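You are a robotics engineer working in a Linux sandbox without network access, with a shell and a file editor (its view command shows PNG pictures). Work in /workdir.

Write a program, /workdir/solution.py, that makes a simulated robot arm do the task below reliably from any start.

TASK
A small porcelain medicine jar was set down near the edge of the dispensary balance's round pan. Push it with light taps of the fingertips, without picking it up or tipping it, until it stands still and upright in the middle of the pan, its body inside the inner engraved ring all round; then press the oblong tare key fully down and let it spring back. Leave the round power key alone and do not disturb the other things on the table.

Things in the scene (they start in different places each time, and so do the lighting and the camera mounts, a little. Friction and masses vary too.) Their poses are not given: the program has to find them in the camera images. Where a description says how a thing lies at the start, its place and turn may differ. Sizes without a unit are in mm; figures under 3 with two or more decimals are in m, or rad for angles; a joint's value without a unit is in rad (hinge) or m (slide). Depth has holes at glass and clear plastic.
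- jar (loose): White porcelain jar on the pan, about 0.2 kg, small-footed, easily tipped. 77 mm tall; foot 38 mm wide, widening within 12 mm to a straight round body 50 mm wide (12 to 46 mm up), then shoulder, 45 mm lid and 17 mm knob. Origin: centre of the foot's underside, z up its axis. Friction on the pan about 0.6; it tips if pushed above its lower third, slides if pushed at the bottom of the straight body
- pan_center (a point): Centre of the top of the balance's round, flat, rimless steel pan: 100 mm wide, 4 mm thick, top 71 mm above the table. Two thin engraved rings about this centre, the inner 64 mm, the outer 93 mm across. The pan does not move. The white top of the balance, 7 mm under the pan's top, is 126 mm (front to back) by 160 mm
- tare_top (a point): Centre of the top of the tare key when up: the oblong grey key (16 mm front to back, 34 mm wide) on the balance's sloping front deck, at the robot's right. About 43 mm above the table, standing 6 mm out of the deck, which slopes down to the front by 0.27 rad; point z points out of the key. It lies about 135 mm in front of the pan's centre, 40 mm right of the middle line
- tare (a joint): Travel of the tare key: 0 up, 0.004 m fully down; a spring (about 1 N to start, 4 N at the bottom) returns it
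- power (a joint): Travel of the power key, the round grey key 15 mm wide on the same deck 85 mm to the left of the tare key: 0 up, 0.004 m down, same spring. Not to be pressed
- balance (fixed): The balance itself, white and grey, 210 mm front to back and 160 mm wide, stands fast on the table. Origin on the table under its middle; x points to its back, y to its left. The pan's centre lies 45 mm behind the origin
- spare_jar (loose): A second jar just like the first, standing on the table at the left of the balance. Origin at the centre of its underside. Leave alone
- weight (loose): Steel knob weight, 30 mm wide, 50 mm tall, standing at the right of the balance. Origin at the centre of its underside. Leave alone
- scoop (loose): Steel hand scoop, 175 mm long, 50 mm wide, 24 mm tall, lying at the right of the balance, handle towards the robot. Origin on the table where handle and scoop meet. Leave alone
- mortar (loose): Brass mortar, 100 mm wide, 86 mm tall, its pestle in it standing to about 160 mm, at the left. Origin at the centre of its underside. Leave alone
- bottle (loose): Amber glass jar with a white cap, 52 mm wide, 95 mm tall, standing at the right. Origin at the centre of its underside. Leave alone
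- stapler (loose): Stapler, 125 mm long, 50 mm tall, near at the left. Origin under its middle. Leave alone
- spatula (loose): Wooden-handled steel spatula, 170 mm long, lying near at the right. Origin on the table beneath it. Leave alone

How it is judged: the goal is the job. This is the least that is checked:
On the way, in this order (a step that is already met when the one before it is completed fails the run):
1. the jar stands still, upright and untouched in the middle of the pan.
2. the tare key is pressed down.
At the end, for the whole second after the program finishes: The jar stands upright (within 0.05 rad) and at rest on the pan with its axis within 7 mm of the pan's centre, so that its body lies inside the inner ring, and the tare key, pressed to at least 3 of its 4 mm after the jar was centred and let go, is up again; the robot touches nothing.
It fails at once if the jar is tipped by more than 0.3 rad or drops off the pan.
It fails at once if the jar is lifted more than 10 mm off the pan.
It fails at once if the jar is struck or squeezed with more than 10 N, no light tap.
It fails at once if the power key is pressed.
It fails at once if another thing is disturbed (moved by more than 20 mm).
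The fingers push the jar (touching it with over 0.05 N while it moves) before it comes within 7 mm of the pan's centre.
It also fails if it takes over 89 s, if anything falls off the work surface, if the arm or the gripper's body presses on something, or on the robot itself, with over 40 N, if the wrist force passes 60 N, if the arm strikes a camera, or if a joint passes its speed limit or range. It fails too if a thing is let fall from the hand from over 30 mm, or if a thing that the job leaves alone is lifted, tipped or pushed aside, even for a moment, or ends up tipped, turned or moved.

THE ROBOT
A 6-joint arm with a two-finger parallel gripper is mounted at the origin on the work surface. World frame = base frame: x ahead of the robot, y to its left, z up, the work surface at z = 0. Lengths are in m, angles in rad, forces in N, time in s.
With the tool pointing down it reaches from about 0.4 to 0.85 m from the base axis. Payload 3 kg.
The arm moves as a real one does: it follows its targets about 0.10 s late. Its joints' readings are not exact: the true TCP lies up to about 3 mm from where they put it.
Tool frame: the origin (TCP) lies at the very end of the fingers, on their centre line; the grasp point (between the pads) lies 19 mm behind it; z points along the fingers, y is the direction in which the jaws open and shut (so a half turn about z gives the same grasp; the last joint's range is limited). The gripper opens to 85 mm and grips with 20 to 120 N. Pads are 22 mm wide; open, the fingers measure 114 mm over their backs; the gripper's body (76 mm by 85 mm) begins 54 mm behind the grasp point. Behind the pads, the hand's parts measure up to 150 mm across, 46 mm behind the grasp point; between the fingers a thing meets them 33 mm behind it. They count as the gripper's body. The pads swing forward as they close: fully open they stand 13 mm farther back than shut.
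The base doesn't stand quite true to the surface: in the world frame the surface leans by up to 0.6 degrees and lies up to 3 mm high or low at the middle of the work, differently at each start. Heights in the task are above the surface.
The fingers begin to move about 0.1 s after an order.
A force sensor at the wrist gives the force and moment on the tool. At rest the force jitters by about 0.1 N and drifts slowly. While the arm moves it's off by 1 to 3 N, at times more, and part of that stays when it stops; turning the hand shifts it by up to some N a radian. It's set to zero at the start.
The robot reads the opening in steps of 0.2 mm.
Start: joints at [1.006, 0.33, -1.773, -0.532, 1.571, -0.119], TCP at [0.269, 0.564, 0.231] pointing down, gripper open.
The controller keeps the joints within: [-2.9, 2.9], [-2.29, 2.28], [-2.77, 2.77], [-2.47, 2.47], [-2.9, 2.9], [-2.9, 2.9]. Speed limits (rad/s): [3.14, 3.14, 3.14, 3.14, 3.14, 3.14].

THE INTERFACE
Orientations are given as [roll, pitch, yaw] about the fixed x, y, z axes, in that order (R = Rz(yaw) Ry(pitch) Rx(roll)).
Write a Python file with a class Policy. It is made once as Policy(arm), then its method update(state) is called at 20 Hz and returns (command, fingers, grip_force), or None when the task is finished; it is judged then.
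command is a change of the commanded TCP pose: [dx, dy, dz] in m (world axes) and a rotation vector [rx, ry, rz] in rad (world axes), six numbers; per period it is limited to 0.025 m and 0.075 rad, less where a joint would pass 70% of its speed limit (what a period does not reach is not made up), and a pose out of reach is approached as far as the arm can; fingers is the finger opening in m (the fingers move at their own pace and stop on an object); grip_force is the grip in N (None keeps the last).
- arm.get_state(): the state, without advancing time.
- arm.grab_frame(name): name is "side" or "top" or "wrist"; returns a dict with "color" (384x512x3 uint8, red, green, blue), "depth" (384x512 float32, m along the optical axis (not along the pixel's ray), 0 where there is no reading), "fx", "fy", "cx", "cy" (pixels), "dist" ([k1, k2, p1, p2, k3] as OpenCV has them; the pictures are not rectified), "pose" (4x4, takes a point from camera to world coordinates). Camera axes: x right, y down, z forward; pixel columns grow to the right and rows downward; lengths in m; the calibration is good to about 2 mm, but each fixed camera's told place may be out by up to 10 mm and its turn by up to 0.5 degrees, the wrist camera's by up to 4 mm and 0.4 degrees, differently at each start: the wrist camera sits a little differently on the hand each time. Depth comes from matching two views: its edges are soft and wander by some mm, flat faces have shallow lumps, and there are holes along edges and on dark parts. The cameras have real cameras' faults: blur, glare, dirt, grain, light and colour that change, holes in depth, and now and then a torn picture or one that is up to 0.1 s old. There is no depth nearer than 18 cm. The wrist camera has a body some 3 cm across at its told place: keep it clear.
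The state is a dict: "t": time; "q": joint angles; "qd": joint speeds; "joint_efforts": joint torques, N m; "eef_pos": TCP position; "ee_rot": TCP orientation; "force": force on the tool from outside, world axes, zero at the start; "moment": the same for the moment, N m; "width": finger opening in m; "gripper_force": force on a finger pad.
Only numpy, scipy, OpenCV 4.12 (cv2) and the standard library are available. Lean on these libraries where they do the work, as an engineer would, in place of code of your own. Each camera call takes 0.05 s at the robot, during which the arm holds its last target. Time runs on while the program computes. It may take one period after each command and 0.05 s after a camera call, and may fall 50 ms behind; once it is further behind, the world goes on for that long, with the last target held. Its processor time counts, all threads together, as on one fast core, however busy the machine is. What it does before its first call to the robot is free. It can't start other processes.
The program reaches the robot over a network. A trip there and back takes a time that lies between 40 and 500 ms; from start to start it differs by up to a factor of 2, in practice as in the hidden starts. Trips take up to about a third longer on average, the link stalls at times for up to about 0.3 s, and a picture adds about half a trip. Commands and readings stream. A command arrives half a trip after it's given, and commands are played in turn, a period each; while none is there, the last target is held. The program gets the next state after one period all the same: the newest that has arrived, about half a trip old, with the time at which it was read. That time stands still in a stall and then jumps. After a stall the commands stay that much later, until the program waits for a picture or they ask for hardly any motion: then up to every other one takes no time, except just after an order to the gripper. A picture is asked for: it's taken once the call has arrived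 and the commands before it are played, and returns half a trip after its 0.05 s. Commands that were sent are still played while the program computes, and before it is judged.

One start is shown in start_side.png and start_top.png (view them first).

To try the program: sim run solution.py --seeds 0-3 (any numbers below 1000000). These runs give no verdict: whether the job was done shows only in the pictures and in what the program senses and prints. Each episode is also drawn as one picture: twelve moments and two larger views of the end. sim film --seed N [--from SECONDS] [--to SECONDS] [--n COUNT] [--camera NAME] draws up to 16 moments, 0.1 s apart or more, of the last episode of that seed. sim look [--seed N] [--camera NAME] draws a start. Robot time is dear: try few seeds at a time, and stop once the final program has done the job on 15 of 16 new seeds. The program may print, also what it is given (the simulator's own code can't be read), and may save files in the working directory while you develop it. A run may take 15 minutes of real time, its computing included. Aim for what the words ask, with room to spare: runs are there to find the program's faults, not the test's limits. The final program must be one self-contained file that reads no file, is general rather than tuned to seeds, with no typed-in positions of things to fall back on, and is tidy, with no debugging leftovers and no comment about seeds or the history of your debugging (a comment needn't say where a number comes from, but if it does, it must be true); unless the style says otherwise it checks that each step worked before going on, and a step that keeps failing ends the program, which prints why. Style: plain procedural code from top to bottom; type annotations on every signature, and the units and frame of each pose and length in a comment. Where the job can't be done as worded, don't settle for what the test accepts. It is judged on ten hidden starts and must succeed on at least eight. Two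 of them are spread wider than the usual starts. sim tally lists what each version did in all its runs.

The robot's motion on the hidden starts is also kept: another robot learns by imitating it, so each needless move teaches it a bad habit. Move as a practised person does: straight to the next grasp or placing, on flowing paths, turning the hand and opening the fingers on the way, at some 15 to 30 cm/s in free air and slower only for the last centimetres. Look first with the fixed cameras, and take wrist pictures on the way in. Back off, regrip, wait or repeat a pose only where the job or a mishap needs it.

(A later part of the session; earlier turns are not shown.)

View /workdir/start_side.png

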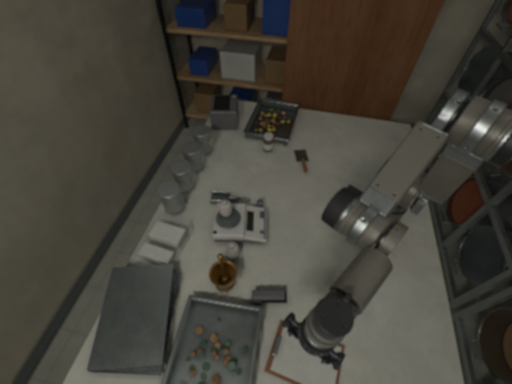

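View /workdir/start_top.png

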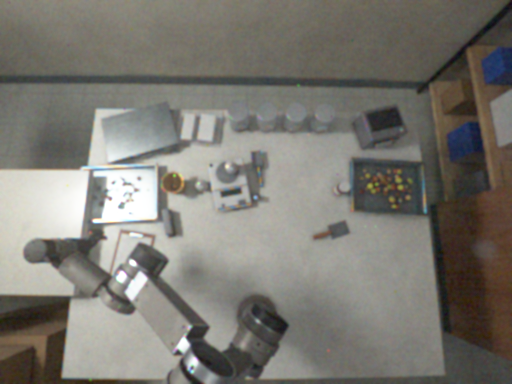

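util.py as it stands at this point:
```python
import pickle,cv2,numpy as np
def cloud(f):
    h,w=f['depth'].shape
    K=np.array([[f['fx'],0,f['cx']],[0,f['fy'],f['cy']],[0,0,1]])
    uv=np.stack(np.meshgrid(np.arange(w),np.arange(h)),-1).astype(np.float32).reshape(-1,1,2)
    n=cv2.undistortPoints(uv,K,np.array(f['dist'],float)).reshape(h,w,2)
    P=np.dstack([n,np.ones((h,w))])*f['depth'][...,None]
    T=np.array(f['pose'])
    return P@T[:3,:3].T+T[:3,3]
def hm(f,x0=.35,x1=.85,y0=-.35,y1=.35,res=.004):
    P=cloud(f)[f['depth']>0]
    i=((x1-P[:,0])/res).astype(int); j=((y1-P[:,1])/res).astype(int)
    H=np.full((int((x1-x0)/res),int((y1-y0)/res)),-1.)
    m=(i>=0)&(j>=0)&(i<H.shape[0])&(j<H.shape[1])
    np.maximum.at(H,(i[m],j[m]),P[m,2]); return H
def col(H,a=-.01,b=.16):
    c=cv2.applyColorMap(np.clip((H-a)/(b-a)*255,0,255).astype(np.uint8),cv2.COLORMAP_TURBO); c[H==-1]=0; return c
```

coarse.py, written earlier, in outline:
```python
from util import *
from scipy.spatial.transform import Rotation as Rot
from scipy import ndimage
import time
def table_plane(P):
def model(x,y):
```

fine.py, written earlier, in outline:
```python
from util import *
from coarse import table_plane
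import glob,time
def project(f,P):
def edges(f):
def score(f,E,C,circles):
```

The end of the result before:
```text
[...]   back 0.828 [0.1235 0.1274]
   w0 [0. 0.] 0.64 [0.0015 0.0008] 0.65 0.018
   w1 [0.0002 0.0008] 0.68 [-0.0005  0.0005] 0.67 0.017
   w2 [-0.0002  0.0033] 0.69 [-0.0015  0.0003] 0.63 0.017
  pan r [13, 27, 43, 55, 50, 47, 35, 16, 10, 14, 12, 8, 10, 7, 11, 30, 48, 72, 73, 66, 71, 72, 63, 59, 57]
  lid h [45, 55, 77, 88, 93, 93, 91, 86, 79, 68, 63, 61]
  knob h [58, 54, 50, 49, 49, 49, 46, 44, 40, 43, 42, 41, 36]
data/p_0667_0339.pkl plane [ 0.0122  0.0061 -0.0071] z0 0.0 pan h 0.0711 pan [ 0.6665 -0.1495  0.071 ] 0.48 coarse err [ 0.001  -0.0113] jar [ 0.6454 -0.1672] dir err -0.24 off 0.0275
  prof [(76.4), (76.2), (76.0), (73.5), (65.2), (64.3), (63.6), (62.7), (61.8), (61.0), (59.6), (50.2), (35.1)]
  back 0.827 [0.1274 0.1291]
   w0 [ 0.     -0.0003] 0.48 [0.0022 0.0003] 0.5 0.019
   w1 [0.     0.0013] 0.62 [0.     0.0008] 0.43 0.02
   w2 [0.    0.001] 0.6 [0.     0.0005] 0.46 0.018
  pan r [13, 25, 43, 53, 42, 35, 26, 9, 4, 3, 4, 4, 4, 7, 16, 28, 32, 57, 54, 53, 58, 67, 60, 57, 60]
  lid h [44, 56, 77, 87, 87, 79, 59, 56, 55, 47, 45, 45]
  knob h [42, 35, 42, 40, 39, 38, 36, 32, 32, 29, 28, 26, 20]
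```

```bash
cd /workdir; cat > fine2.py <<'E'
from util import *
from coarse import table_plane, coarse
from fine import project
from scipy.optimize import least_squares
from scipy.special import expit
import glob,time
def relief(xy,b,soft):
    c,s=np.cos(b[2]),np.sin(b[2]); x,y=((xy-b[:2])@[[c,-s],[s,c]]).T
    deck=0.037+(x+0.1334)*np.tan(.27)
    top=deck+(0.064-deck)*expit((x+0.066)/soft)+0.007*expit((0.05-np.hypot(x,y))/soft)
    return top*expit((0.105-abs(x+0.045))/soft)*expit((0.08-abs(y))/soft)
def refine(P,b,softs):
    P=P[(np.linalg.norm(P[:,:2]-b[:2]+[.045,0],axis=1)<.17)&(P[:,2]<.085)]
    P=P[::max(1,len(P)//4000)]
    for s in softs:
        r=least_squares(lambda b:relief(P[:,:2],b,s)-P[:,2],b,loss='cauchy',f_scale=.008,x_scale=[1,1,10],max_nfev=12,xtol=1e-4,ftol=1e-4); b=r.x
    return b,np.mean(abs(r.fun)<.008)
def level(f,c0,rad):
    P=cloud(f)[f['depth']>0]; P=P[np.linalg.norm(P[:,:2]-c0,axis=1)<rad]; c=table_plane(P[::5]); P[:,2]-=P[:,:2]@c[:2]+c[2]; return P,c
def maps(f):
    c=np.log(f['color'].astype(np.float32)+8); c=cv2.GaussianBlur(c,(0,0),0.5)
    cl=cv2.morphologyEx(c,cv2.MORPH_CLOSE,cv2.getStructuringElement(cv2.MORPH_CROSS,(3,3)) if 0 else np.ones((3,3),np.uint8))
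    lines=np.tanh((cl-c).mean(2)/0.15)
    cl=cv2.GaussianBlur(cl,(0,0),0.7)
    g=np.sqrt((cv2.Sobel(cl,-1,1,0)**2+cv2.Sobel(cl,-1,0,1)**2).mean(2))/8
    return lines,np.tanh(g/0.06)
A=np.linspace(0,2*np.pi,90,endpoint=False); U=np.c_[np.cos(A),np.sin(A),0*A]
def score(f,E,C,circles):
    pts=np.vstack([U*r+[0,0,h] for r,h in circles])
    return cv2.remap(E,project(f,C[:,None]+pts).astype(np.float32),None,cv2.INTER_LINEAR).mean(1)
def fit(f,E,c,circles,span):
    med=None
    for sp,st in((span,.0007),(.0006,.0002)):
        g=np.arange(-sp,sp+st/2,st); C=c+np.stack(np.meshgrid(g,g,[0.]),-1).reshape(-1,3)
        s=score(f,E,C,circles); c=C[s.argmax()]
        if med is None: med=np.median(s); sec=s[np.linalg.norm(C-c,axis=1)>.003].max()
    return c,np.round([s.max(),sec,med],2)
if __name__=='__main__':
    np.set_printoptions(precision=4,suppress=True)
    for fn in sorted(glob.glob('data/p_*')):
        d=pickle.load(open(fn,'rb')); yaw,pan,jar=d['coarse']
        t=time.time();P,c=level(d['top'],pan,.4); b,q=refine(P,np.r_[pan,yaw],[.003]);t=time.time()-t
        near=np.linalg.norm(P[:,:2]-b[:2],axis=1)<0.07
        js=[P[near&(P[:,2]>th),:2].mean(0)-b[:2] for th in(.11,.122,.128)]
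        f=d['w0'];P,c=level(f,b[:2],.25); b2,q2=refine(P,b,[.006,.0015])
        near=np.linalg.norm(P[:,:2]-b2[:2],axis=1)<0.075
        zp=b2[:2]@c[:2]+c[2]+.071
        j=P[near&(P[:,2]>.128),:2].mean(0)
        print(fn,b,round(q,2),b2,round(q2,2),round(t,3)); print('  coarse off err',[np.round((x-(j-b2[:2]))*1000,1) for x in js])
        for k in('w0','w1','w2'):
            f=d[k];L,G=maps(f)
            p2,s=fit(f,L,np.r_[b2[:2],zp],[(.0465,0),(.032,0)],.008)
            p3,s3=fit(f,L,np.r_[b2[:2],zp],[(.0465,0)],.008)
            j2,s2=fit(f,G,np.r_[j,zp],[(.0225,.058),(.0085,.072)],.012)
            j3,s4=fit(f,G,np.r_[j,zp],[(.0225,.058)],.012)
            print('  ',k,'pan',(p2-np.r_[b2[:2],0])[:2]*1e3,s,(p3-p2)[:2]*1e3,s3,'jar',np.round((j2[:2]-j)*1e3,1),s2,(j3-j2)[:2]*1e3,s4,'off',np.round((j2-p2)[:2]*1e3,1))
        print('  pan r',[int(100*score(f,L,p2[None],[(r,0)])[0]) for r in np.arange(.044,.051,.0005)])
        print('  lid h',[int(100*fit(f,G,j2,[(.0225,h)],.004)[1][0]) for h in np.arange(.05,.066,.002)])
        print('  knob h',[int(100*fit(f,G,j2,[(.0085,h)],.004)[1][0]) for h in np.arange(.06,.084,.002)])
        f=d['w0'];P,c=level(f,b[:2],.25);cs,sn=np.cos(b2[2]),np.sin(b2[2]); x,y=((P[:,:2]-b2[:2])@[[cs,-sn],[sn,cs]]).T
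        e=P[:,2]-(0.037+(x+0.1334)*np.tan(.27)); m=(x<-.115)&(x>-.149)&(y<0)&(y>-.075)
        if m.sum()>100: k=m&(e>.004); print('  key',x[k].mean(),y[k].mean(),np.median(P[k,2]),k.sum(),'deck',np.median(e[m&~k]))
E
python fine2.py
```

```text
data/p_0594_0531.pkl [ 0.5908  0.0317 -0.3577] 0.84 [ 0.5851  0.0341 -0.3252] 0.92 0.039
  coarse off err [array([-3. , -3.2]), array([-2.3, -2.7]), array([-2.1, -3.3])]
   w0 pan [ 1.6 -0.3] [0.4  0.21 0.08] [0. 0.] [0.29 0.24 0.08] jar [-0.8  0.4] [0.63 0.54 0.4 ] [ 0.5 -1. ] [0.78 0.54 0.37] off [ 2.1 25.6]
   w1 pan [ 1.3 -1.5] [0.5  0.16 0.08] [0.  0.1] [0.5  0.19 0.09] jar [-0.4 -2. ] [0.56 0.44 0.28] [0. 0.] [0.58 0.46 0.28] off [ 2.8 24.4]
   w2 pan [ 1.3 -1.5] [0.52 0.16 0.08] [0.  0.2] [0.52 0.19 0.09] jar [-0.5 -2. ] [0.57 0.43 0.29] [0.1 0. ] [0.58 0.49 0.28] off [ 2.7 24.4]
  pan r [4, 3, 5, 15, 37, 51, 36, 15, 7, 9, 18, 22, 15, 7]
  lid h [44, 46, 49, 55, 58, 56, 60, 60]
  knob h [52, 54, 57, 58, 60, 60, 57, 52, 47, 48, 49, 50, 51]
  key -0.13499661320983974 -0.04007193703001733 0.04234567402873447 198 deck 0.0002000688897052412
data/p_0600_0410.pkl [ 0.5912 -0.0879 -0.2832] 0.84 [ 0.6014 -0.0848 -0.2697] 0.9 0.033
  coarse off err [array([0.1, 0.8]), array([1.8, 1. ]), array([2.7, 0.3])]
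   w0 pan [ 1.1 -0.3] [0.4  0.15 0.07] [-0.2  0.2] [0.28 0.12 0.06] jar [-0.6 -0.3] [0.64 0.5  0.38] [0.5 0.7] [0.82 0.55 0.37] off [-18.9 -20.8]
   w1 pan [ 0.4 -0.1] [0.46 0.14 0.07] [ 0.  -0.2] [0.45 0.17 0.08] jar [0.1 0.4] [0.7  0.48 0.3 ] [0. 0.] [0.79 0.5  0.29] off [-17.5 -20.3]
   w2 pan [ 0.4 -0.1] [0.48 0.15 0.07] [0. 0.] [0.49 0.17 0.08] jar [0.1 0.4] [0.74 0.48 0.3 ] [0. 0.] [0.82 0.52 0.3 ] off [-17.5 -20.3]
  pan r [4, 4, 7, 19, 41, 48, 29, 11, 6, 8, 12, 13, 11, 9]
  lid h [52, 57, 65, 76, 82, 79, 75, 71]
  knob h [67, 70, 73, 74, 74, 72, 67, 60, 56, 56, 55, 55, 54]
  key nan nan nan 0 deck -0.0004938181084021276
data/p_0605_0691.pkl [0.5958 0.1887 0.3206] 0.84 [0.6033 0.1729 0.3379] 0.92 0.029
  coarse off err [array([-2. , -4.4]), array([-1.5, -4.2]), array([-0.6, -5.7])]
   w0 pan [1.8 0.1] [0.46 0.19 0.09] [0. 0.] [0.4  0.19 0.1 ] jar [-0.6  1. ] [0.74 0.58 0.44] [ 0.  -0.6] [0.86 0.6  0.39] off [ 20.7 -14.4]
   w1 pan [ 0.9 -0.7] [0.57 0.17 0.09] [0.  0.1] [0.58 0.2  0.1 ] jar [-0.4 -0.8] [0.71 0.52 0.33] [-0.2  0. ] [0.89 0.43 0.32] off [ 21.8 -15.4]
   w2 pan [ 0.9 -0.5] [0.58 0.18 0.09] [ 0.  -0.1] [0.59 0.19 0.1 ] jar [-0.4 -0.8] [0.72 0.54 0.33] [-0.2  0. ] [0.9  0.42 0.32] off [ 21.8 -15.6]
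  pan r [3, 3, 4, 14, 39, 59, 49, 25, 7, 4, 10, 16, 18, 16]
  lid h [55, 63, 79, 88, 90, 86, 76, 63]
  knob h [63, 60, 60, 60, 60, 60, 58, 58, 57, 56, 54, 51, 49]
  key -0.13499383153392044 -0.039503182770661414 0.04266915499245673 205 deck 0.0001597661583869689
data/p_0619_0566.pkl [ 0.6136  0.0695 -0.359 ] 0.82 [ 0.6173  0.0719 -0.3328] 0.88 0.031
  coarse off err [array([-3.6, -3. ]), array([-4. , -1.2]), array([-4.6, -1.5])]
   w0 pan [ 0.4 -0.1] [0.41 0.19 0.1 ] [ 0.  -0.2] [0.37 0.26 0.09] jar [-0.8  0.3] [0.79 0.72 0.48] [0.9 0.3] [0.98 0.75 0.49] off [-18.2 -13.7]
   w1 pan [ 0.1 -0.5] [0.47 0.17 0.09] [0.  0.2] [0.53 0.22 0.11] jar [-1.  -0.1] [0.66 0.49 0.37] [1.4 0.5] [0.84 0.72 0.38] off [-18.1 -13.7]
   w2 pan [ 0.1 -0.3] [0.48 0.18 0.1 ] [0. 0.] [0.54 0.23 0.11] jar [-1.3 -0.6] [0.65 0.55 0.36] [1.9 0.8] [0.84 0.71 0.38] off [-18.4 -14.4]
  pan r [8, 7, 11, 25, 49, 53, 29, 12, 6, 9, 14, 15, 10, 7]
  lid h [69, 83, 89, 89, 84, 85, 89, 83]
  knob h [58, 58, 60, 61, 61, 61, 61, 60, 58, 57, 56, 54, 52]
data/p_0645_0405.pkl [ 0.6395 -0.0941 -0.2969] 0.82 [ 0.6311 -0.0932 -0.2761] 0.89 0.03
  coarse off err [array([-1.4,  2.1]), array([-0.7,  2.1]), array([-1. ,  1.5])]
   w0 pan [-0.7 -0.1] [0.48 0.22 0.09] [0. 0.] [0.47 0.25 0.09] jar [1.3 0.8] [0.72 0.65 0.43] [-0.5 -0.7] [0.85 0.65 0.4 ] off [-20.8  -4.3]
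   w1 pan [-1.  -0.1] [0.52 0.16 0.08] [0. 0.] [0.57 0.21 0.09] jar [-0.3  0.1] [0.67 0.47 0.32] [0.2 0.1] [0.92 0.5  0.31] off [-22.1  -5. ]
   w2 pan [-1.  -0.1] [0.53 0.17 0.08] [0. 0.] [0.58 0.21 0.09] jar [-0.5  0.1] [0.66 0.48 0.31] [0.4 0.3] [0.92 0.51 0.31] off [-22.3  -5. ]
  pan r [2, 2, 5, 19, 45, 57, 41, 18, 7, 9, 13, 15, 12, 9]
  lid h [57, 73, 85, 91, 92, 88, 85, 75]
  knob h [58, 58, 58, 57, 57, 57, 56, 55, 54, 52, 51, 49, 48]
data/p_0667_0339.pkl [ 0.6639 -0.1595  0.0549] 0.79 [ 0.6658 -0.1472  0.0745] 0.89 0.031
  coarse off err [array([-1.3,  6.9]), array([-1.3,  5.9]), array([-0.8,  5.1])]
   w0 pan [ 0.1 -0.1] [0.39 0.16 0.08] [0. 0.] [0.28 0.18 0.08] jar [1.  1.1] [0.73 0.62 0.45] [ 0.  -0.5] [0.89 0.58 0.43] off [-19.5 -18.6]
   w1 pan [-0.3 -0.1] [0.51 0.17 0.09] [0.2 0. ] [0.51 0.22 0.1 ] jar [0.6 0.4] [0.57 0.48 0.29] [0. 0.] [0.69 0.41 0.28] off [-19.5 -19.3]
   w2 pan [-0.1 -0.1] [0.51 0.17 0.09] [-0.2  0. ] [0.5  0.23 0.1 ] jar [0.6 0.4] [0.58 0.48 0.29] [0.2 0. ] [0.7  0.41 0.29] off [-19.7 -19.3]
  pan r [2, 2, 5, 16, 38, 49, 35, 14, 6, 7, 14, 23, 25, 20]
  lid h [51, 65, 75, 77, 70, 56, 51, 48]
  knob h [55, 54, 52, 52, 52, 50, 49, 48, 47, 46, 44, 43, 42]
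/workdir/fine2.py:62: RuntimeWarning: Mean of empty slice.
  if m.sum()>100: k=m&(e>.004); print('  key',x[k].mean(),y[k].mean(),np.median(P[k,2]),k.sum(),'deck',np.median(e[m&~k]))
numpy/_core/_methods.py:144: RuntimeWarning: invalid value encountered in scalar divide
  ret = ret.dtype.type(ret / rcount)
numpy/_core/fromnumeric.py:3860: RuntimeWarning: Mean of empty slice.
  return _methods._mean(a, axis=axis, dtype=dtype,
```

```bash
cd /workdir; cat > solution.py <<'E'
"""Tap a jar to the middle of a balance's pan, then press the tare key.

Units: m, rad, N, s. Positions are in the world (base) frame unless said otherwise.
A hand pose is [x, y, z, heading, lean_x, lean_y]: the TCP position, the yaw of the
tool's x axis (the camera's side), and a horizontal rotation vector that leans the
tool away from straight down.
A balance pose is [x, y, yaw]: the pan's centre and the direction to the balance's back.
"""
from collections.abc import Generator, Sequence
from typing import Any

import cv2
import numpy as np
from scipy import ndimage, optimize, signal, special
from scipy.spatial.transform import Rotation

Command = tuple[np.ndarray, float, float]  # TCP change (m, rad; world), opening (m), grip (N)
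Circles = Sequence[tuple[float, float]]  # (radius, height above the pan's top) pairs, m

PERIOD = 0.05  # s
UP = np.array([0.0, 0.0, 1.0])

# The balance, m: x to its back and y to its left from the pan's centre, z above the table.
PAN_HEIGHT = 0.071
PAN_RADIUS = 0.050
TOP_HEIGHT = 0.064
TOP_FRONT_X = -0.066
BODY_MIDDLE_X = -0.045
BODY_HALF_LENGTH = 0.105
BODY_HALF_WIDTH = 0.080
TARE_KEY = np.array([-0.135, -0.040, 0.043])
KEY_STANDS_OUT = 0.006
KEY_TRAVEL = 0.004
DECK_SLOPE = 0.27  # rad
PAN_RINGS = ((0.0465, 0.0), (0.032, 0.0))

# The jar, m, above its foot.
JAR_HEIGHT = 0.077
JAR_OUTLINE = ((0.025, 0.046), (0.0225, 0.058), (0.0085, 0.070))  # body, lid, knob

# The arm.
FREE_SPEED = 0.27  # m/s
NEAR_SPEED = 0.15  # m/s, beside the jar and the balance
TURN_SPEED = 1.3  # rad/s
SHOULDER_OFFSET = 0.074  # m, sideways from the base axis to the plane of the wrist
WRIST_RANGE = 2.72  # rad, turn of the last joint that is used, either way
GRIP = 20.0  # N

# Tapping. The parted fingertips cradle the round body, so it cannot slip off sideways;
# the lean keeps the knuckles off the lid and points the wrist camera straight down.
TAP_OPENING = 0.030  # m
TAP_LEAN = 0.32  # rad
TAP_HEIGHT = 0.011  # m, TCP above the pan; the tips' leading edges are some 5 mm higher
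TOUCH_DISTANCE = 0.0305  # m, level, from the TCP to the jar's axis when the tips touch
APPROACH_GAP = 0.011  # m, from the tips to the jar on the way down
TAP_GAP = 0.004  # m, from the tips to the jar between taps
TAP_LENGTH = 0.011  # m, the most that one tap moves the jar
TAP_SPEED = 0.035  # m/s
TAP_CONE = 0.6  # rad, how far off the heading the cradle still steers the jar
MAX_TAPS = 7  # from one side
CENTRED = 0.0025  # m, jar axis from the pan's centre: no further tap
GOOD_ENOUGH = 0.004  # m, likewise: not worth changing sides
SURVEY_HEIGHT = 0.125  # m, TCP above the pan, far enough for depth on the lid
CLEAR_HEIGHT = JAR_HEIGHT + 0.025  # m, TCP above the pan when it crosses the jar

# Pressing.
PRESS_LEAN = 0.13  # rad; leaning by the deck's whole slope folds the arm to its limits
PRESS_HOVER = 0.012  # m, TCP off the key's top, along its normal
PRESS_SPEED = 0.010  # m/s
BOTTOM_FORCE = 6.0  # N, more than the spring alone can give


class StepFailed(Exception):
    """A step could not be done; the message says why."""


# ---------------------------------------------------------------- seeing

def direction(angle: float) -> np.ndarray:
    """Level unit vector [x, y, 0] at a yaw angle (rad, world)."""
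    return np.array([np.cos(angle), np.sin(angle), 0.0])


def point_cloud(frame: dict) -> np.ndarray:
    """The pixels that have depth, as N x 3 points (m, world)."""
    rows, cols = np.nonzero(frame["depth"] > 0)
    if len(rows) < 1000:
        raise StepFailed("the picture has hardly any depth")
    matrix = np.array([[frame["fx"], 0, frame["cx"]], [0, frame["fy"], frame["cy"]], [0, 0, 1]])
    pixels = np.column_stack([cols, rows]).astype(np.float32)[:, None]
    rays = cv2.undistortPoints(pixels, matrix, np.asarray(frame["dist"], float))[:, 0]
    points = np.column_stack([rays, np.ones(len(rays))]) * frame["depth"][rows, cols, None]
    return points @ frame["pose"][:3, :3].T + frame["pose"][:3, 3]


def above_table(points: np.ndarray) -> tuple[np.ndarray, np.ndarray]:
    """Points as [x, y, height above the table] (m), and the table z = a x + b y + c (world)."""
    low = points[np.abs(points[:, 2]) < 0.03][::5]
    if len(low) < 200:
        raise StepFailed("the table is not in view")
    terms = np.column_stack([low[:, :2], np.ones(len(low))])
    keep = np.ones(len(low), bool)
    for tolerance in (0.012, 0.007, 0.005, 0.004):
        table = np.linalg.lstsq(terms[keep], low[keep, 2], rcond=None)[0]
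        keep = np.abs(terms @ table - low[:, 2]) < tolerance
    heights = points[:, 2] - points[:, :2] @ table[:2] - table[2]
    return np.column_stack([points[:, :2], heights]), table


def balance_relief(xy: np.ndarray, balance: np.ndarray, blur: float) -> np.ndarray:
    """Height (m above the table) of a balance at places xy (m, world), edges blurred (m)."""
    cos, sin = np.cos(balance[2]), np.sin(balance[2])
    x, y = ((xy - balance[:2]) @ np.array([[cos, -sin], [sin, cos]])).T
    deck = TARE_KEY[2] - KEY_STANDS_OUT / np.cos(DECK_SLOPE) + (x - TARE_KEY[0]) * np.tan(DECK_SLOPE)
    height = deck + (TOP_HEIGHT - deck) * special.expit((x - TOP_FRONT_X) / blur)
    height += (PAN_HEIGHT - TOP_HEIGHT) * special.expit((PAN_RADIUS - np.hypot(x, y)) / blur)
    return (height * special.expit((BODY_HALF_LENGTH - np.abs(x - BODY_MIDDLE_X)) / blur)
            * special.expit((BODY_HALF_WIDTH - np.abs(y)) / blur))


def search_balance(points: np.ndarray) -> np.ndarray:
    """Rough balance pose, by matching its relief to a map of points (m, heights above table)."""
    cell, reach = 0.005, 26  # m; cells from the template's middle to its edge
    corner = points[:, :2].min(axis=0)
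    cells = ((points[:, :2] - corner) / cell).astype(int)
    heights = np.full(cells.max(axis=0) + 1, -1.0, np.float32)
    np.maximum.at(heights, tuple(cells.T), np.clip(points[:, 2], 0.0, PAN_HEIGHT + 0.01))
    nearest = ndimage.distance_transform_edt(heights < 0, return_distances=False, return_indices=True)
    heights = heights[tuple(nearest)]
    grid = np.mgrid[-reach:reach + 1, -reach:reach + 1].reshape(2, -1).T * cell
    best_score, best = -1.0, np.zeros(3)
    for yaw in np.arange(-1.2, 1.21, 0.08):
        pan = -BODY_MIDDLE_X * direction(yaw)[:2]
        template = balance_relief(grid, np.append(pan, yaw), 0.001).reshape(2 * reach + 1, -1)
        scores = cv2.matchTemplate(heights, template.astype(np.float32), cv2.TM_CCOEFF_NORMED)
        _, score, _, (col, row) = cv2.minMaxLoc(scores)
        if score > best_score:
            middle = corner + (np.array([row, col]) + reach + 0.5) * cell
            best_score, best = score, np.append(middle + pan, yaw)
    return best


def fit_balance(points: np.ndarray, balance: np.ndarray, blurs: Sequence[float]) -> np.ndarray:
    """Refine a balance pose on points (m, heights above the table), one pass for each blur (m)."""
    middle = balance[:2] + BODY_MIDDLE_X * direction(balance[2])[:2]
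    near = points[(np.linalg.norm(points[:, :2] - middle, axis=1) < 0.17)
                  & (points[:, 2] < PAN_HEIGHT + 0.014)]
    if np.count_nonzero(near[:, 2] > 0.03) < 300:
        raise StepFailed("the balance is not in view")
    near = near[::max(1, len(near) // 4000)]
    for blur in blurs:
        fit = optimize.least_squares(
            lambda pose: balance_relief(near[:, :2], pose, blur) - near[:, 2], balance,
            loss="cauchy", f_scale=0.008, x_scale=[1, 1, 10], max_nfev=12, xtol=1e-4, ftol=1e-4)
        balance = fit.x
    if np.mean(np.abs(fit.fun[near[:, 2] > 0.03]) < 0.01) < 0.5:
        raise StepFailed("nothing in view has the balance's shape")
    return balance


def find_lid(points: np.ndarray, balance: np.ndarray) -> np.ndarray:
    """[x, y] (m, world) of the lid over the pan, from points (m, heights above the table)."""
    lid = points[(np.linalg.norm(points[:, :2] - balance[:2], axis=1) < PAN_RADIUS + 0.02)
                 & (np.abs(points[:, 2] - PAN_HEIGHT - JAR_HEIGHT) < 0.024)]
    if len(lid) < 20:
        raise StepFailed("no upright jar is seen on the pan")
    return lid[:, :2].mean(axis=0)


def fit_circles(frame: dict, evidence: np.ndarray, circles: Circles, guess: np.ndarray,
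                span: float) -> tuple[np.ndarray, float]:
    """Slide level circles over a wrist picture's evidence map, up to span (m) from guess.

    Returns their axis's foot (m, world) and by how much its score stands out.
    """
    angles = np.linspace(0, 2 * np.pi, 90, endpoint=False)
    outline = np.vstack([radius * np.column_stack([np.cos(angles), np.sin(angles), 0 * angles])
                         + height * UP for radius, height in circles])
    to_camera, camera = frame["pose"][:3, :3], frame["pose"][:3, 3]
    centre, typical = guess, []
    for reach, step in ((span, 0.0007), (0.0006, 0.0002)):
        shifts = np.arange(-reach, reach + step / 2, step)
        centres = centre + np.stack(np.meshgrid(shifts, shifts, [0.0]), axis=-1).reshape(-1, 3)
        seen = ((centres - camera) @ to_camera)[:, None] + outline @ to_camera
        pixels = seen[..., :2] / seen[..., 2:] * [frame["fx"], frame["fy"]] + [frame["cx"], frame["cy"]]
        scores = cv2.remap(evidence, pixels.astype(np.float32), None, cv2.INTER_LINEAR).mean(axis=1)
        centre = centres[scores.argmax()]
        typical.append(np.median(scores))
    return centre, float(scores.max() - typical[0])


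def find_pan_and_jar(frame: dict, pan: np.ndarray, jar: np.ndarray) -> tuple[np.ndarray, np.ndarray]:
    """Refine the pan's centre and the jar's foot (m, world) in a wrist colour picture."""
    picture = cv2.GaussianBlur(np.log(frame["color"].astype(np.float32) + 8), (0, 0), 0.5)
    unlined = cv2.morphologyEx(picture, cv2.MORPH_CLOSE, np.ones((3, 3), np.uint8))
    lines = np.tanh((unlined - picture).mean(axis=2) / 0.15)
    unlined = cv2.GaussianBlur(unlined, (0, 0), 0.7)
    slope = np.sqrt((cv2.Sobel(unlined, -1, 1, 0) ** 2 + cv2.Sobel(unlined, -1, 0, 1) ** 2).mean(axis=2))
    pan, pan_score = fit_circles(frame, lines, PAN_RINGS, pan, 0.008)
    jar, jar_score = fit_circles(frame, np.tanh(slope / 0.5), JAR_OUTLINE, jar, 0.011)
    if pan_score < 0.08:
        raise StepFailed("the pan's rings cannot be made out")
    if jar_score < 0.10:
        raise StepFailed("the upright jar's outline cannot be made out")
    return pan, jar


def overview(frame: dict) -> tuple[np.ndarray, np.ndarray, np.ndarray]:
    """From a fixed camera, roughly: balance pose, pan's centre and jar's foot (m, world)."""
    points = point_cloud(frame)
    in_reach = (points[:, 0] > 0.25) & (points[:, 0] < 0.95) & (np.abs(points[:, 1]) < 0.5)
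    points, _ = above_table(points[in_reach])
    balance = fit_balance(points, search_balance(points), (0.003,))
    return balance, np.append(balance[:2], PAN_HEIGHT), np.append(find_lid(points, balance), PAN_HEIGHT)


def survey(frame: dict, balance: np.ndarray) -> tuple[np.ndarray, np.ndarray, np.ndarray]:
    """From the wrist camera above the pan: balance pose, pan's centre and jar's foot (m, world)."""
    points = point_cloud(frame)
    points, table = above_table(points[np.linalg.norm(points[:, :2] - balance[:2], axis=1) < 0.25])
    balance = fit_balance(points, balance, (0.006, 0.0015))
    pan_z = balance[:2] @ table[:2] + table[2] + PAN_HEIGHT
    jar = np.append(find_lid(points, balance), pan_z)
    pan, jar = find_pan_and_jar(frame, np.append(balance[:2], pan_z), jar)
    return balance, pan, jar


def look(arm: Any, cameras: Sequence[str], measure: Any, *hints: np.ndarray) -> tuple:
    """Return measure(frame, *hints), taking the listed cameras in turn until one picture serves."""
    for camera in cameras:
        try:
            return measure(arm.grab_frame(camera), *hints)
        except StepFailed as failure:
            reason = failure
    raise StepFailed(f"{reason}, in {len(cameras)} pictures")


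# ---------------------------------------------------------------- moving

def hand_pose(position: np.ndarray, heading: float, lean: float, towards: float) -> np.ndarray:
    """Hand pose at a TCP position (m, world), the tips leading by lean (rad) towards a yaw (rad)."""
    return np.concatenate([position, [heading], lean * direction(towards - np.pi / 2)[:2]])


def orientation(pose: np.ndarray) -> Rotation:
    """The tool's orientation (world) in a hand pose."""
    return Rotation.from_rotvec([pose[4], pose[5], 0.0]) * Rotation.from_euler("xyz", [np.pi, 0.0, pose[3]])


def shifted(pose: np.ndarray, shift: np.ndarray) -> np.ndarray:
    """A hand pose moved by shift (m, world), not turned."""
    return pose + np.concatenate([shift, np.zeros(3)])


def wrap(angle: float) -> float:
    """The same angle (rad) within a half turn of zero."""
    return (angle + np.pi) % (2 * np.pi) - np.pi


def yaw_of(vector: np.ndarray) -> float:
    """Yaw (rad, world) of a vector's level part."""
    return float(np.arctan2(vector[1], vector[0]))


def within_wrist_range(heading: float, position: np.ndarray) -> float:
    """A heading (rad, world), limited to what the last joint gives at a position (m, world)."""
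    middle = yaw_of(position) - np.arcsin(SHOULDER_OFFSET / np.linalg.norm(position[:2]))
    return float(np.clip(heading, middle - WRIST_RANGE, middle + WRIST_RANGE))


def tap_heading(pan: np.ndarray, jar: np.ndarray, heading: float) -> float:
    """Heading (rad, world) for tapping jar to pan (m, world), if possible near the given one."""
    wanted = yaw_of(pan - jar)
    nearest = within_wrist_range(heading + wrap(wanted - heading), pan)
    if abs(wrap(nearest - wanted)) < TAP_CONE:
        return nearest
    return within_wrist_range(yaw_of(pan) + wrap(wanted - yaw_of(pan)), pan)


def behind_jar(jar: np.ndarray, heading: float, gap: float, height: float) -> np.ndarray:
    """Tapping pose with the tips gap (m) short of the jar (m, world), height (m) above its foot."""
    position = jar - (TOUCH_DISTANCE + gap) * direction(heading) + height * UP
    return hand_pose(position, heading, TAP_LEAN, heading)


def step_command(pose: np.ndarray, goal: np.ndarray, opening: float) -> Command:
    """The command for one period from one hand pose to the next, with an opening (m)."""
    turn = (orientation(goal) * orientation(pose).inv()).as_rotvec()
    return np.concatenate([goal[:3] - pose[:3], turn]), opening, GRIP


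def move(pose: np.ndarray, legs: Sequence[tuple[np.ndarray, float]], opening: float,
         blend: float) -> Generator[Command, None, np.ndarray]:
    """Flow through legs of (hand pose, speed in m/s); returns the last pose.

    The start, the corners and the stop are smoothed over blend (s).
    """
    path = [pose]
    for goal, speed in legs:
        change = goal - path[-1]
        duration = max(np.linalg.norm(change[:3]) / speed, np.linalg.norm(change[3:]) / TURN_SPEED)
        path.extend(np.linspace(path[-1], goal, int(duration / PERIOD) + 2)[1:])
    window = signal.windows.hann(round(blend / PERIOD) + 2)[1:-1, None]
    for change in signal.convolve(np.diff(path, axis=0), window / window.sum(), method="direct"):
        yield step_command(pose, pose + change, opening)
        pose = pose + change
    return pose


def hold(pose: np.ndarray, duration: float, opening: float) -> Generator[Command, None, None]:
    """Keep a hand pose for a duration (s), with an opening (m)."""
    for _ in range(round(duration / PERIOD)):
        yield step_command(pose, pose, opening)


def check_arrival(arm: Any, pose: np.ndarray) -> Generator[Command, None, None]:
    """Make sure that the TCP, with the fingers parted for tapping, has reached a hand pose."""
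    for _ in range(30):
        if np.linalg.norm(arm.get_state()["eef_pos"] - pose[:3]) < 0.006:
            return
        yield step_command(pose, pose, TAP_OPENING)
    raise StepFailed("the arm cannot reach the place over the pan")


# ---------------------------------------------------------------- the job

def tap_from_one_side(arm: Any, pose: np.ndarray, pan: np.ndarray, jar: np.ndarray
                      ) -> Generator[Command, None, tuple[np.ndarray, np.ndarray]]:
    """From above the jar, go down behind it and tap it towards the pan's centre (m, world).

    Looks after each tap. Returns the hand pose, clear of the jar, and the jar's foot.
    """
    heading = tap_heading(pan, jar, pose[3])
    back_off = -TAP_GAP * direction(heading)
    legs = [(behind_jar(jar, heading, APPROACH_GAP + 0.006, JAR_HEIGHT + 0.012), NEAR_SPEED),
            (behind_jar(jar, heading, APPROACH_GAP, TAP_HEIGHT), NEAR_SPEED)]
    touch = behind_jar(jar, heading, 0.0, TAP_HEIGHT)
    for _ in range(MAX_TAPS):
        push = (pan - jar) / np.ceil(np.linalg.norm(pan - jar) / TAP_LENGTH)
        touch = shifted(touch, push)
        pose = yield from move(pose, legs + [(touch, TAP_SPEED)], TAP_OPENING, 0.35 if legs else 0.2)
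        yield from hold(pose, PERIOD, TAP_OPENING)
        pose = yield from move(pose, [(shifted(touch, back_off), TAP_SPEED)], TAP_OPENING, 0.15)
        legs = []
        # Only the offset within one picture is used: the camera's own error drops out of it.
        pan_seen, jar_seen = look(arm, ["wrist"] * 4, find_pan_and_jar, pan, jar + push)
        jar = pan + jar_seen - pan_seen
        print(f"tap: the jar is {1000 * np.linalg.norm(pan - jar):.1f} mm from the centre")
        if np.linalg.norm(pan - jar) < CENTRED or abs(wrap(yaw_of(pan - jar) - heading)) > TAP_CONE + 0.3:
            break
    return pose, jar


def centre_jar(arm: Any, pose: np.ndarray, pan: np.ndarray, jar: np.ndarray
               ) -> Generator[Command, None, np.ndarray]:
    """Tap the jar's foot to the pan's centre (m, world), changing sides if it strays."""
    for attempt in range(3):
        if attempt:
            risen = behind_jar(jar, pose[3], APPROACH_GAP + 0.006, CLEAR_HEIGHT)
            turned = behind_jar(jar, tap_heading(pan, jar, pose[3]), APPROACH_GAP + 0.006, CLEAR_HEIGHT)
            pose = yield from move(pose, [(risen, NEAR_SPEED), (turned, NEAR_SPEED)], TAP_OPENING, 0.35)
        pose, jar = yield from tap_from_one_side(arm, pose, pan, jar)
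        if np.linalg.norm(pan - jar) < GOOD_ENOUGH:
            return pose
    raise StepFailed("the jar would not come to the middle of the pan")


def go_to_key(pose: np.ndarray, pan: np.ndarray, hover: np.ndarray) -> Generator[Command, None, np.ndarray]:
    """Leave the jar at the pan's centre (m, world) for the hover pose, shutting the fingers."""
    away = shifted(pose, -0.02 * direction(pose[3]) + 0.025 * UP)
    above_key = shifted(hover, 0.03 * UP)
    line = np.linspace(away[:2], hover[:2], 30)
    if np.linalg.norm(line - pan[:2], axis=1).min() > 0.05:
        legs = [(away, NEAR_SPEED), (above_key, FREE_SPEED)]
    else:
        risen = shifted(pose, -0.015 * direction(pose[3]) + (CLEAR_HEIGHT - TAP_HEIGHT) * UP)
        past_jar = risen + 0.7 * (above_key - risen)
        past_jar[2] = risen[2]
        legs = [(risen, FREE_SPEED), (past_jar, FREE_SPEED), (above_key, FREE_SPEED)]
    return (yield from move(pose, legs + [(hover, NEAR_SPEED)], 0.0, 0.4))


def press_key(arm: Any, pose: np.ndarray, key: np.ndarray, normal: np.ndarray
              ) -> Generator[Command, None, tuple[np.ndarray, bool]]:
    """From the hover pose, press the key's top (m, world) against its normal until it stops.

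    Returns the hand pose and whether the key was felt to reach the bottom.
    """
    free_forces = []  # N along the normal, read just before the tips can touch
    for _ in range(160):
        state = arm.get_state()
        offset = state["eef_pos"] - key
        height, force = offset @ normal, state["force"] @ normal
        print("P %.2f cmd %.1f h %.1f F %.2f" % (state["t"], (pose[:3] - key) @ normal * 1e3, height * 1e3, force), np.round(state["force"], 1))
        if height > PRESS_HOVER - 0.004 or not free_forces:
            free_forces = free_forces[-4:] + [force]
        if force - np.median(free_forces) > BOTTOM_FORCE:
            return pose, True
        if height < -KEY_TRAVEL - 0.010:
            break
        # The readings are late, so the target is kept within one key travel of them.
        lead = min(height, PRESS_HOVER) - (pose[:3] - key) @ normal
        step = np.clip(0.4 * (KEY_TRAVEL - lead), 0.0, PRESS_SPEED * PERIOD)
        goal = shifted(pose, -step * normal)
        yield step_command(pose, goal, 0.0)
        pose = goal
    return pose, False


def tare(arm: Any, pose: np.ndarray, pan: np.ndarray, yaw: float) -> Generator[Command, None, None]:
    """Press and release the tare key of the balance with this pan centre (m) and yaw (rad), world."""
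    turn = Rotation.from_euler("z", yaw)
    key = pan + turn.apply(TARE_KEY - PAN_HEIGHT * UP)
    normal = turn.apply([-np.sin(DECK_SLOPE), 0.0, np.cos(DECK_SLOPE)])
    hover = hand_pose(key + PRESS_HOVER * normal, within_wrist_range(pose[3], key), PRESS_LEAN, yaw)
    pose = yield from go_to_key(pose, pan, hover)
    for _ in range(2):
        pose, bottomed = yield from press_key(arm, pose, key, normal)
        pose = yield from move(pose, [(shifted(hover, 0.02 * normal if bottomed else 0 * normal), 0.08)], 0.0, 0.25)
        if bottomed:
            return
    raise StepFailed("the tare key was not felt to reach the bottom")


def do_job(arm: Any) -> Generator[Command, None, None]:
    """The whole job, one command a period."""
    state = arm.get_state()
    pose = hand_pose(np.asarray(state["eef_pos"]), state["ee_rot"][2], 0.0, 0.0)
    balance, pan, jar = look(arm, ["top", "side", "top", "side"], overview)

    heading = tap_heading(pan, jar, yaw_of(pan))
    above_jar = behind_jar(jar, heading, APPROACH_GAP + 0.006, SURVEY_HEIGHT)
    pose = yield from move(pose, [(above_jar, FREE_SPEED)], TAP_OPENING, 0.7)
    yield from hold(pose, 2 * PERIOD, TAP_OPENING)
    balance, pan, jar = look(arm, ["wrist"] * 4, survey, balance)
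    yield from check_arrival(arm, pose)

    pose = yield from centre_jar(arm, pose, pan, jar)
    yield from tare(arm, pose, pan, balance[2])
    print("done: the jar is centred and the balance is tared")


class Policy:
    """Hands the job's commands to the robot."""

    def __init__(self, arm: Any) -> None:
        self.commands = do_job(arm)

    def update(self, state: dict) -> Command | None:
        """The next command, or None once the job is done or given up."""
        try:
            return next(self.commands, None)
        except StepFailed as failure:
            print(f"stopped: {failure}")
            return None
E
cat > wrap.py <<'E'

import pickle as _pk, time as _tm
_P=Policy; _fc=fit_circles
def fit_circles(frame,ev,circles,guess,span):
    c,s=_fc(frame,ev,circles,guess,span); _LOG['fits'].append((len(_LOG['frames'])-1,circles,guess,c,s)); return c,s
_LOG={'frames':[],'tr':[],'fits':[]}
class _Arm:
    def __init__(s,a): s.a=a
    def get_state(s): return s.a.get_state()
    def grab_frame(s,n):
        f=s.a.grab_frame(n); _LOG['frames'].append((n,f,s.a.get_state())); return f
class Policy:
    def __init__(s,arm): s.p=_P(_Arm(arm))
    def update(s,st):
        r=s.p.update(st); _LOG['tr'].append((st,r))
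        if r is None:
            f=_LOG['fits']; name='data/r_%03d_%03d.pkl'%(f[0][3][0]*1e3,f[0][3][1]*1e3+500) if f else 'data/r_none.pkl'
            print(name,'scores',[round(x[4],2) for x in f]); print('off',[np.round((b[3]-a[3])[:2]*1e3,1).tolist() for a,b in zip(f[::2],f[1::2])])
            Q=np.array([t[0]['q'] for t in _LOG['tr']]); print('qmax',np.abs(Q).max(0).round(2))
            _pk.dump(_LOG,open(name,'wb'))
        return r
E
cat solution.py wrap.py > dev.py; sim run dev.py --seeds 0-1
```

```text
seed 0: ran (16.65 s, 0.15 s of it while the program computed)
  peaks (forces smoothed over 0.04 s; joint_speed as a share of its limit): {'wrist_N': 51.68, 'joint_speed': 0.52}
  printed:
    tap: the jar is 23.1 mm from the centre
    tap: the jar is 16.7 mm from the centre
    tap: the jar is 7.7 mm from the centre
    tap: the jar is 1.1 mm from the centre
    P 12.00 cmd 12.0 h 41.6 F -1.12 [-0.3 -3.3 -1. ]
    P 12.05 cmd 11.5 h 34.9 F -1.08 [-0.6 -2.3 -1.1]
    P 12.10 cmd 11.0 h 29.0 F -0.77 [-0.3 -2.5 -0.7]
    P 12.13 cmd 10.5 h 25.5 F -0.81 [-0.  -2.5 -0.6]
    P 12.18 cmd 10.0 h 21.8 F -0.95 [-0.  -2.5 -0.8]
    P 12.23 cmd 9.5 h 18.0 F -0.27 [-0.2 -2.1 -0.1]
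    P 12.29 cmd 9.0 h 15.8 F -0.42 [-0.4 -2.  -0.4]
    P 12.35 cmd 8.6 h 14.6 F -0.03 [-0.1 -1.9  0.1]
    P 12.40 cmd 8.4 h 13.9 F 0.07 [-0.6 -2.1  0.1]
    P 12.45 cmd 8.2 h 13.1 F 0.28 [-0.5 -2.2  0.3]
    P 12.49 cmd 8.1 h 12.5 F 0.10 [-0.1 -2.   0.3]
    P 12.53 cmd 8.1 h 12.0 F -0.10 [-0.1 -2.   0.1]
    P 12.57 cmd 8.0 h 11.4 F -0.08 [ 0.  -1.8  0.1]
    P 12.65 cmd 7.8 h 10.3 F -0.01 [ 0.1 -2.2  0.2]
    P 12.70 cmd 7.3 h 9.7 F -0.20 [-0.  -2.4  0. ]
    P 12.74 cmd 6.8 h 9.3 F 0.03 [-0.  -2.3  0.2]
    P 12.80 cmd 6.3 h 9.0 F -0.08 [ 0.  -2.   0.1]
    P 12.85 cmd 5.8 h 8.8 F -0.04 [-0.  -2.2  0.1]
    P 12.90 cmd 5.4 h 8.6 F -0.05 [ 0.1 -2.1  0.2]
    P 12.95 cmd 5.1 h 8.6 F -0.00 [ 0.  -2.3  0.2]
    P 13.00 cmd 4.9 h 8.4 F -0.00 [ 0.2 -2.4  0.3]
    P 13.05 cmd 4.7 h 8.1 F 0.02 [ 0.2 -2.4  0.3]
    P 13.10 cmd 4.5 h 7.6 F -0.18 [ 0.2 -2.1  0.1]
    P 13.15 cmd 4.1 h 7.1 F -0.13 [ 0.3 -2.4  0.2]
    P 13.18 cmd 3.7 h 6.7 F 0.09 [-0.  -2.1  0.3]
    P 13.23 cmd 3.3 h 6.2 F -0.16 [ 0.  -2.3  0. ]
    P 13.30 cmd 2.8 h 5.6 F -0.46 [-0.  -2.7 -0.2]
    P 13.32 cmd 2.3 h 5.5 F -0.16 [-0.1 -2.7  0.1]
    P 13.37 cmd 2.0 h 5.2 F -0.03 [-0.3 -2.4  0.1]
    P 13.43 cmd 1.7 h 4.9 F 0.14 [-0.3 -2.3  0.3]
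    P 13.50 cmd 1.4 h 4.5 F 0.08 [-0.4 -2.3  0.2]
    P 13.55 cmd 1.0 h 4.2 F -0.01 [-0.5 -2.1  0.1]
    P 13.60 cmd 0.7 h 3.9 F -0.08 [-0.3 -2.4  0.1]
    P 13.63 cmd 0.4 h 3.6 F -0.13 [-0.3 -2.6  0. ]
    P 13.68 cmd 0.1 h 3.2 F 0.90 [-1.  -2.3  0.9]
    P 13.75 cmd -0.3 h 2.7 F 1.24 [-1.5 -2.3  1.1]
    P 13.80 cmd -0.7 h 2.3 F 1.54 [-1.8 -2.5  1.4]
    P 13.84 cmd -1.1 h 2.1 F 1.62 [-1.9 -2.4  1.4]
    P 13.89 cmd -1.4 h 1.8 F 1.81 [-2.1 -2.1  1.5]
    P 13.94 cmd -1.7 h 1.5 F 2.19 [-2.7 -2.1  1.8]
    P 14.00 cmd -2.1 h 1.1 F 2.60 [-2.7 -1.9  2.2]
    P 14.04 cmd -2.4 h 0.8 F 2.61 [-2.9 -1.8  2.1]
    P 14.09 cmd -2.7 h 0.5 F 2.89 [-3.3 -1.9  2.3]
    P 14.12 cmd -3.0 h 0.3 F 2.98 [-3.3 -1.8  2.4]
    P 14.18 cmd -3.3 h -0.2 F 3.39 [-3.6 -1.9  2.7]
    P 14.24 cmd -3.6 h -0.6 F 3.63 [-3.9 -1.9  2.9]
    P 14.29 cmd -4.0 h -0.9 F 5.84 [-5.  -1.5  4.9]
    P 14.34 cmd -4.4 h -1.2 F 10.83 [-8.2 -1.5  9.2]
    done: the jar is centred and the balance is tared
    data/r_586_533.pkl scores [0.3, 0.25, 0.45, 0.34, 0.44, 0.34, 0.43, 0.3, 0.33, 0.33]
    off [[2.8, 26.1], [1.7, 23.0], [2.0, 16.5], [0.9, 7.7], [0.8, 0.8]]
    qmax [1.01 0.73 2.61 1.88 1.57 1.86]
seed 1: ran (18.82 s, 0.12 s of it while the program computed)
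  peaks (forces smoothed over 0.04 s; joint_speed as a share of its limit): {'wrist_N': 54.0, 'joint_speed': 0.55}
  printed:
    tap: the jar is 21.2 mm from the centre
    tap: the jar is 11.9 mm from the centre
    tap: the jar is 7.3 mm from the centre
    tap: the jar is 2.1 mm from the centre
    P 13.30 cmd 12.0 h 77.3 F 0.07 [0.9 2.  0.5]
    P 13.37 cmd 11.5 h 65.4 F 0.17 [0.1 1.6 0.4]
    P 13.43 cmd 11.0 h 53.9 F -0.25 [-0.7  1.  -0.4]
    P 13.48 cmd 10.5 h 46.1 F 0.01 [-1.   0.5 -0.2]
    P 13.52 cmd 10.0 h 41.2 F -0.53 [-0.3  0.9 -0.6]
    P 13.55 cmd 9.5 h 36.6 F 0.17 [-0.2  1.4  0.2]
    P 13.60 cmd 9.0 h 30.3 F -0.34 [-0.2  0.5 -0.4]
    P 13.65 cmd 8.6 h 24.9 F -0.82 [ 0.6  1.1 -0.6]
    P 13.70 cmd 8.4 h 20.4 F -1.00 [ 0.2  1.1 -0.9]
    P 13.80 cmd 8.2 h 15.0 F -0.78 [ 0.6  0.9 -0.6]
    P 13.86 cmd 8.1 h 13.8 F -0.82 [ 0.4  1.4 -0.6]
    P 13.91 cmd 8.1 h 13.1 F -0.33 [ 0.2  1.2 -0.2]
    P 13.96 cmd 8.0 h 12.5 F -0.11 [0.  1.5 0. ]
    P 14.01 cmd 8.0 h 11.9 F -0.22 [ 0.4  1.1 -0. ]
    P 14.05 cmd 8.0 h 11.4 F 0.06 [0.4 1.2 0.3]
    P 14.10 cmd 7.8 h 10.8 F 0.06 [0.2 1.4 0.2]
    P 14.14 cmd 7.4 h 10.4 F 0.07 [0.2 1.3 0.2]
    P 14.18 cmd 7.0 h 9.9 F 0.17 [0.8 1.1 0.5]
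    P 14.23 cmd 6.5 h 9.4 F 0.13 [0.4 1.3 0.4]
    P 14.28 cmd 6.1 h 9.0 F 0.07 [0.2 1.4 0.3]
    P 14.33 cmd 5.6 h 8.7 F 0.01 [0.2 1.1 0.2]
    P 14.40 cmd 5.3 h 8.5 F 0.05 [0.1 1.3 0.2]
    P 14.45 cmd 5.0 h 8.4 F 0.01 [-0.1  1.3  0.1]
    P 14.49 cmd 4.8 h 8.4 F 0.08 [0.2 1.3 0.3]
    P 14.54 cmd 4.6 h 8.4 F 0.07 [0.2 1.4 0.2]
    P 14.59 cmd 4.5 h 8.3 F -0.07 [0.2 1.4 0.1]
    P 14.64 cmd 4.4 h 8.0 F 0.17 [0.1 1.5 0.3]
    P 14.71 cmd 4.3 h 7.5 F -0.01 [0.3 1.4 0.2]
    P 14.76 cmd 4.0 h 7.1 F -0.10 [0.4 1.5 0.1]
    P 14.78 cmd 3.6 h 6.9 F -0.23 [ 0.5  1.3 -0. ]
    P 14.82 cmd 3.3 h 6.4 F 0.09 [0.4 1.1 0.3]
    P 14.88 cmd 3.0 h 5.9 F 0.03 [0.4 1.3 0.2]
    P 14.96 cmd 2.5 h 5.2 F -0.11 [0.1 1.3 0. ]
    P 14.98 cmd 2.0 h 5.0 F 0.10 [0.3 1.3 0.3]
    P 15.03 cmd 1.6 h 4.9 F -0.06 [0.3 0.9 0.1]
    P 15.07 cmd 1.3 h 4.9 F 0.02 [0.4 1.2 0.2]
    P 15.15 cmd 1.1 h 4.8 F 0.08 [0.1 0.8 0.2]
    P 15.21 cmd 1.0 h 4.7 F -0.00 [0.1 0.9 0.1]
    P 15.26 cmd 0.9 h 4.5 F -0.20 [ 0.2  1.2 -0. ]
    P 15.30 cmd 0.7 h 4.3 F -0.18 [-0.   1.2 -0.1]
    P 15.35 cmd 0.6 h 4.0 F -0.02 [0.3 1.  0.2]
    P 15.40 cmd 0.4 h 3.8 F -0.04 [0.4 1.1 0.2]
    P 15.46 cmd 0.1 h 3.3 F 0.83 [-0.3  1.   0.9]
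    P 15.51 cmd -0.2 h 2.9 F 1.10 [-0.8  1.6  1.1]
    P 15.53 cmd -0.6 h 2.7 F 1.17 [-1.1  1.7  1.1]
    P 15.60 cmd -0.9 h 2.1 F 1.45 [-1.6  1.9  1.3]
    P 15.66 cmd -1.3 h 1.8 F 1.66 [-1.7  2.2  1.5]
    P 15.71 cmd -1.6 h 1.6 F 1.83 [-2.1  2.2  1.5]
    P 15.76 cmd -1.9 h 1.5 F 1.87 [-2.1  2.4  1.6]
    P 15.81 cmd -2.2 h 1.3 F 1.93 [-1.7  0.9  1.6]
    P 15.85 cmd -2.4 h 1.2 F 2.26 [-1.8 -0.2  1.9]
    P 15.90 cmd -2.5 h 1.1 F 2.11 [-1.7 -1.   1.7]
    P 15.93 cmd -2.7 h 1.0 F 2.21 [-1.5 -0.9  1.8]
    P 15.97 cmd -2.8 h 0.8 F 2.53 [-1.4 -1.2  2.1]
    P 16.02 cmd -3.0 h 0.5 F 2.86 [-1.8 -1.1  2.4]
    P 16.03 cmd -3.2 h 0.5 F 2.86 [-2.  -1.2  2.3]
    P 16.07 cmd -3.3 h 0.2 F 2.88 [-1.6 -1.8  2.4]
    P 16.12 cmd -3.5 h -0.1 F 3.22 [-1.6 -2.4  2.7]
    P 16.22 cmd -3.7 h -0.8 F 3.78 [-1.7 -3.1  3.2]
    P 16.24 cmd -4.2 h -1.0 F 5.24 [-2.1 -3.3  4.6]
    P 16.27 cmd -4.5 h -1.1 F 8.29 [-4.  -3.9  7.2]
    done: the jar is centred and the balance is tared
    data/r_606_672.pkl scores [0.38, 0.32, 0.48, 0.44, 0.47, 0.44, 0.48, 0.44, 0.26, 0.45]
    off [[21.2, -15.1], [16.0, -13.9], [8.0, -8.8], [4.1, -6.0], [-0.9, 1.9]]
    qmax [1.01 0.74 2.45 1.7  1.79 2.53]
seed 0 drawn, picture: /workdir/pics/film_16_0.png
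seed 1 drawn, picture: /workdir/pics/film_16_1.png
2 run
```

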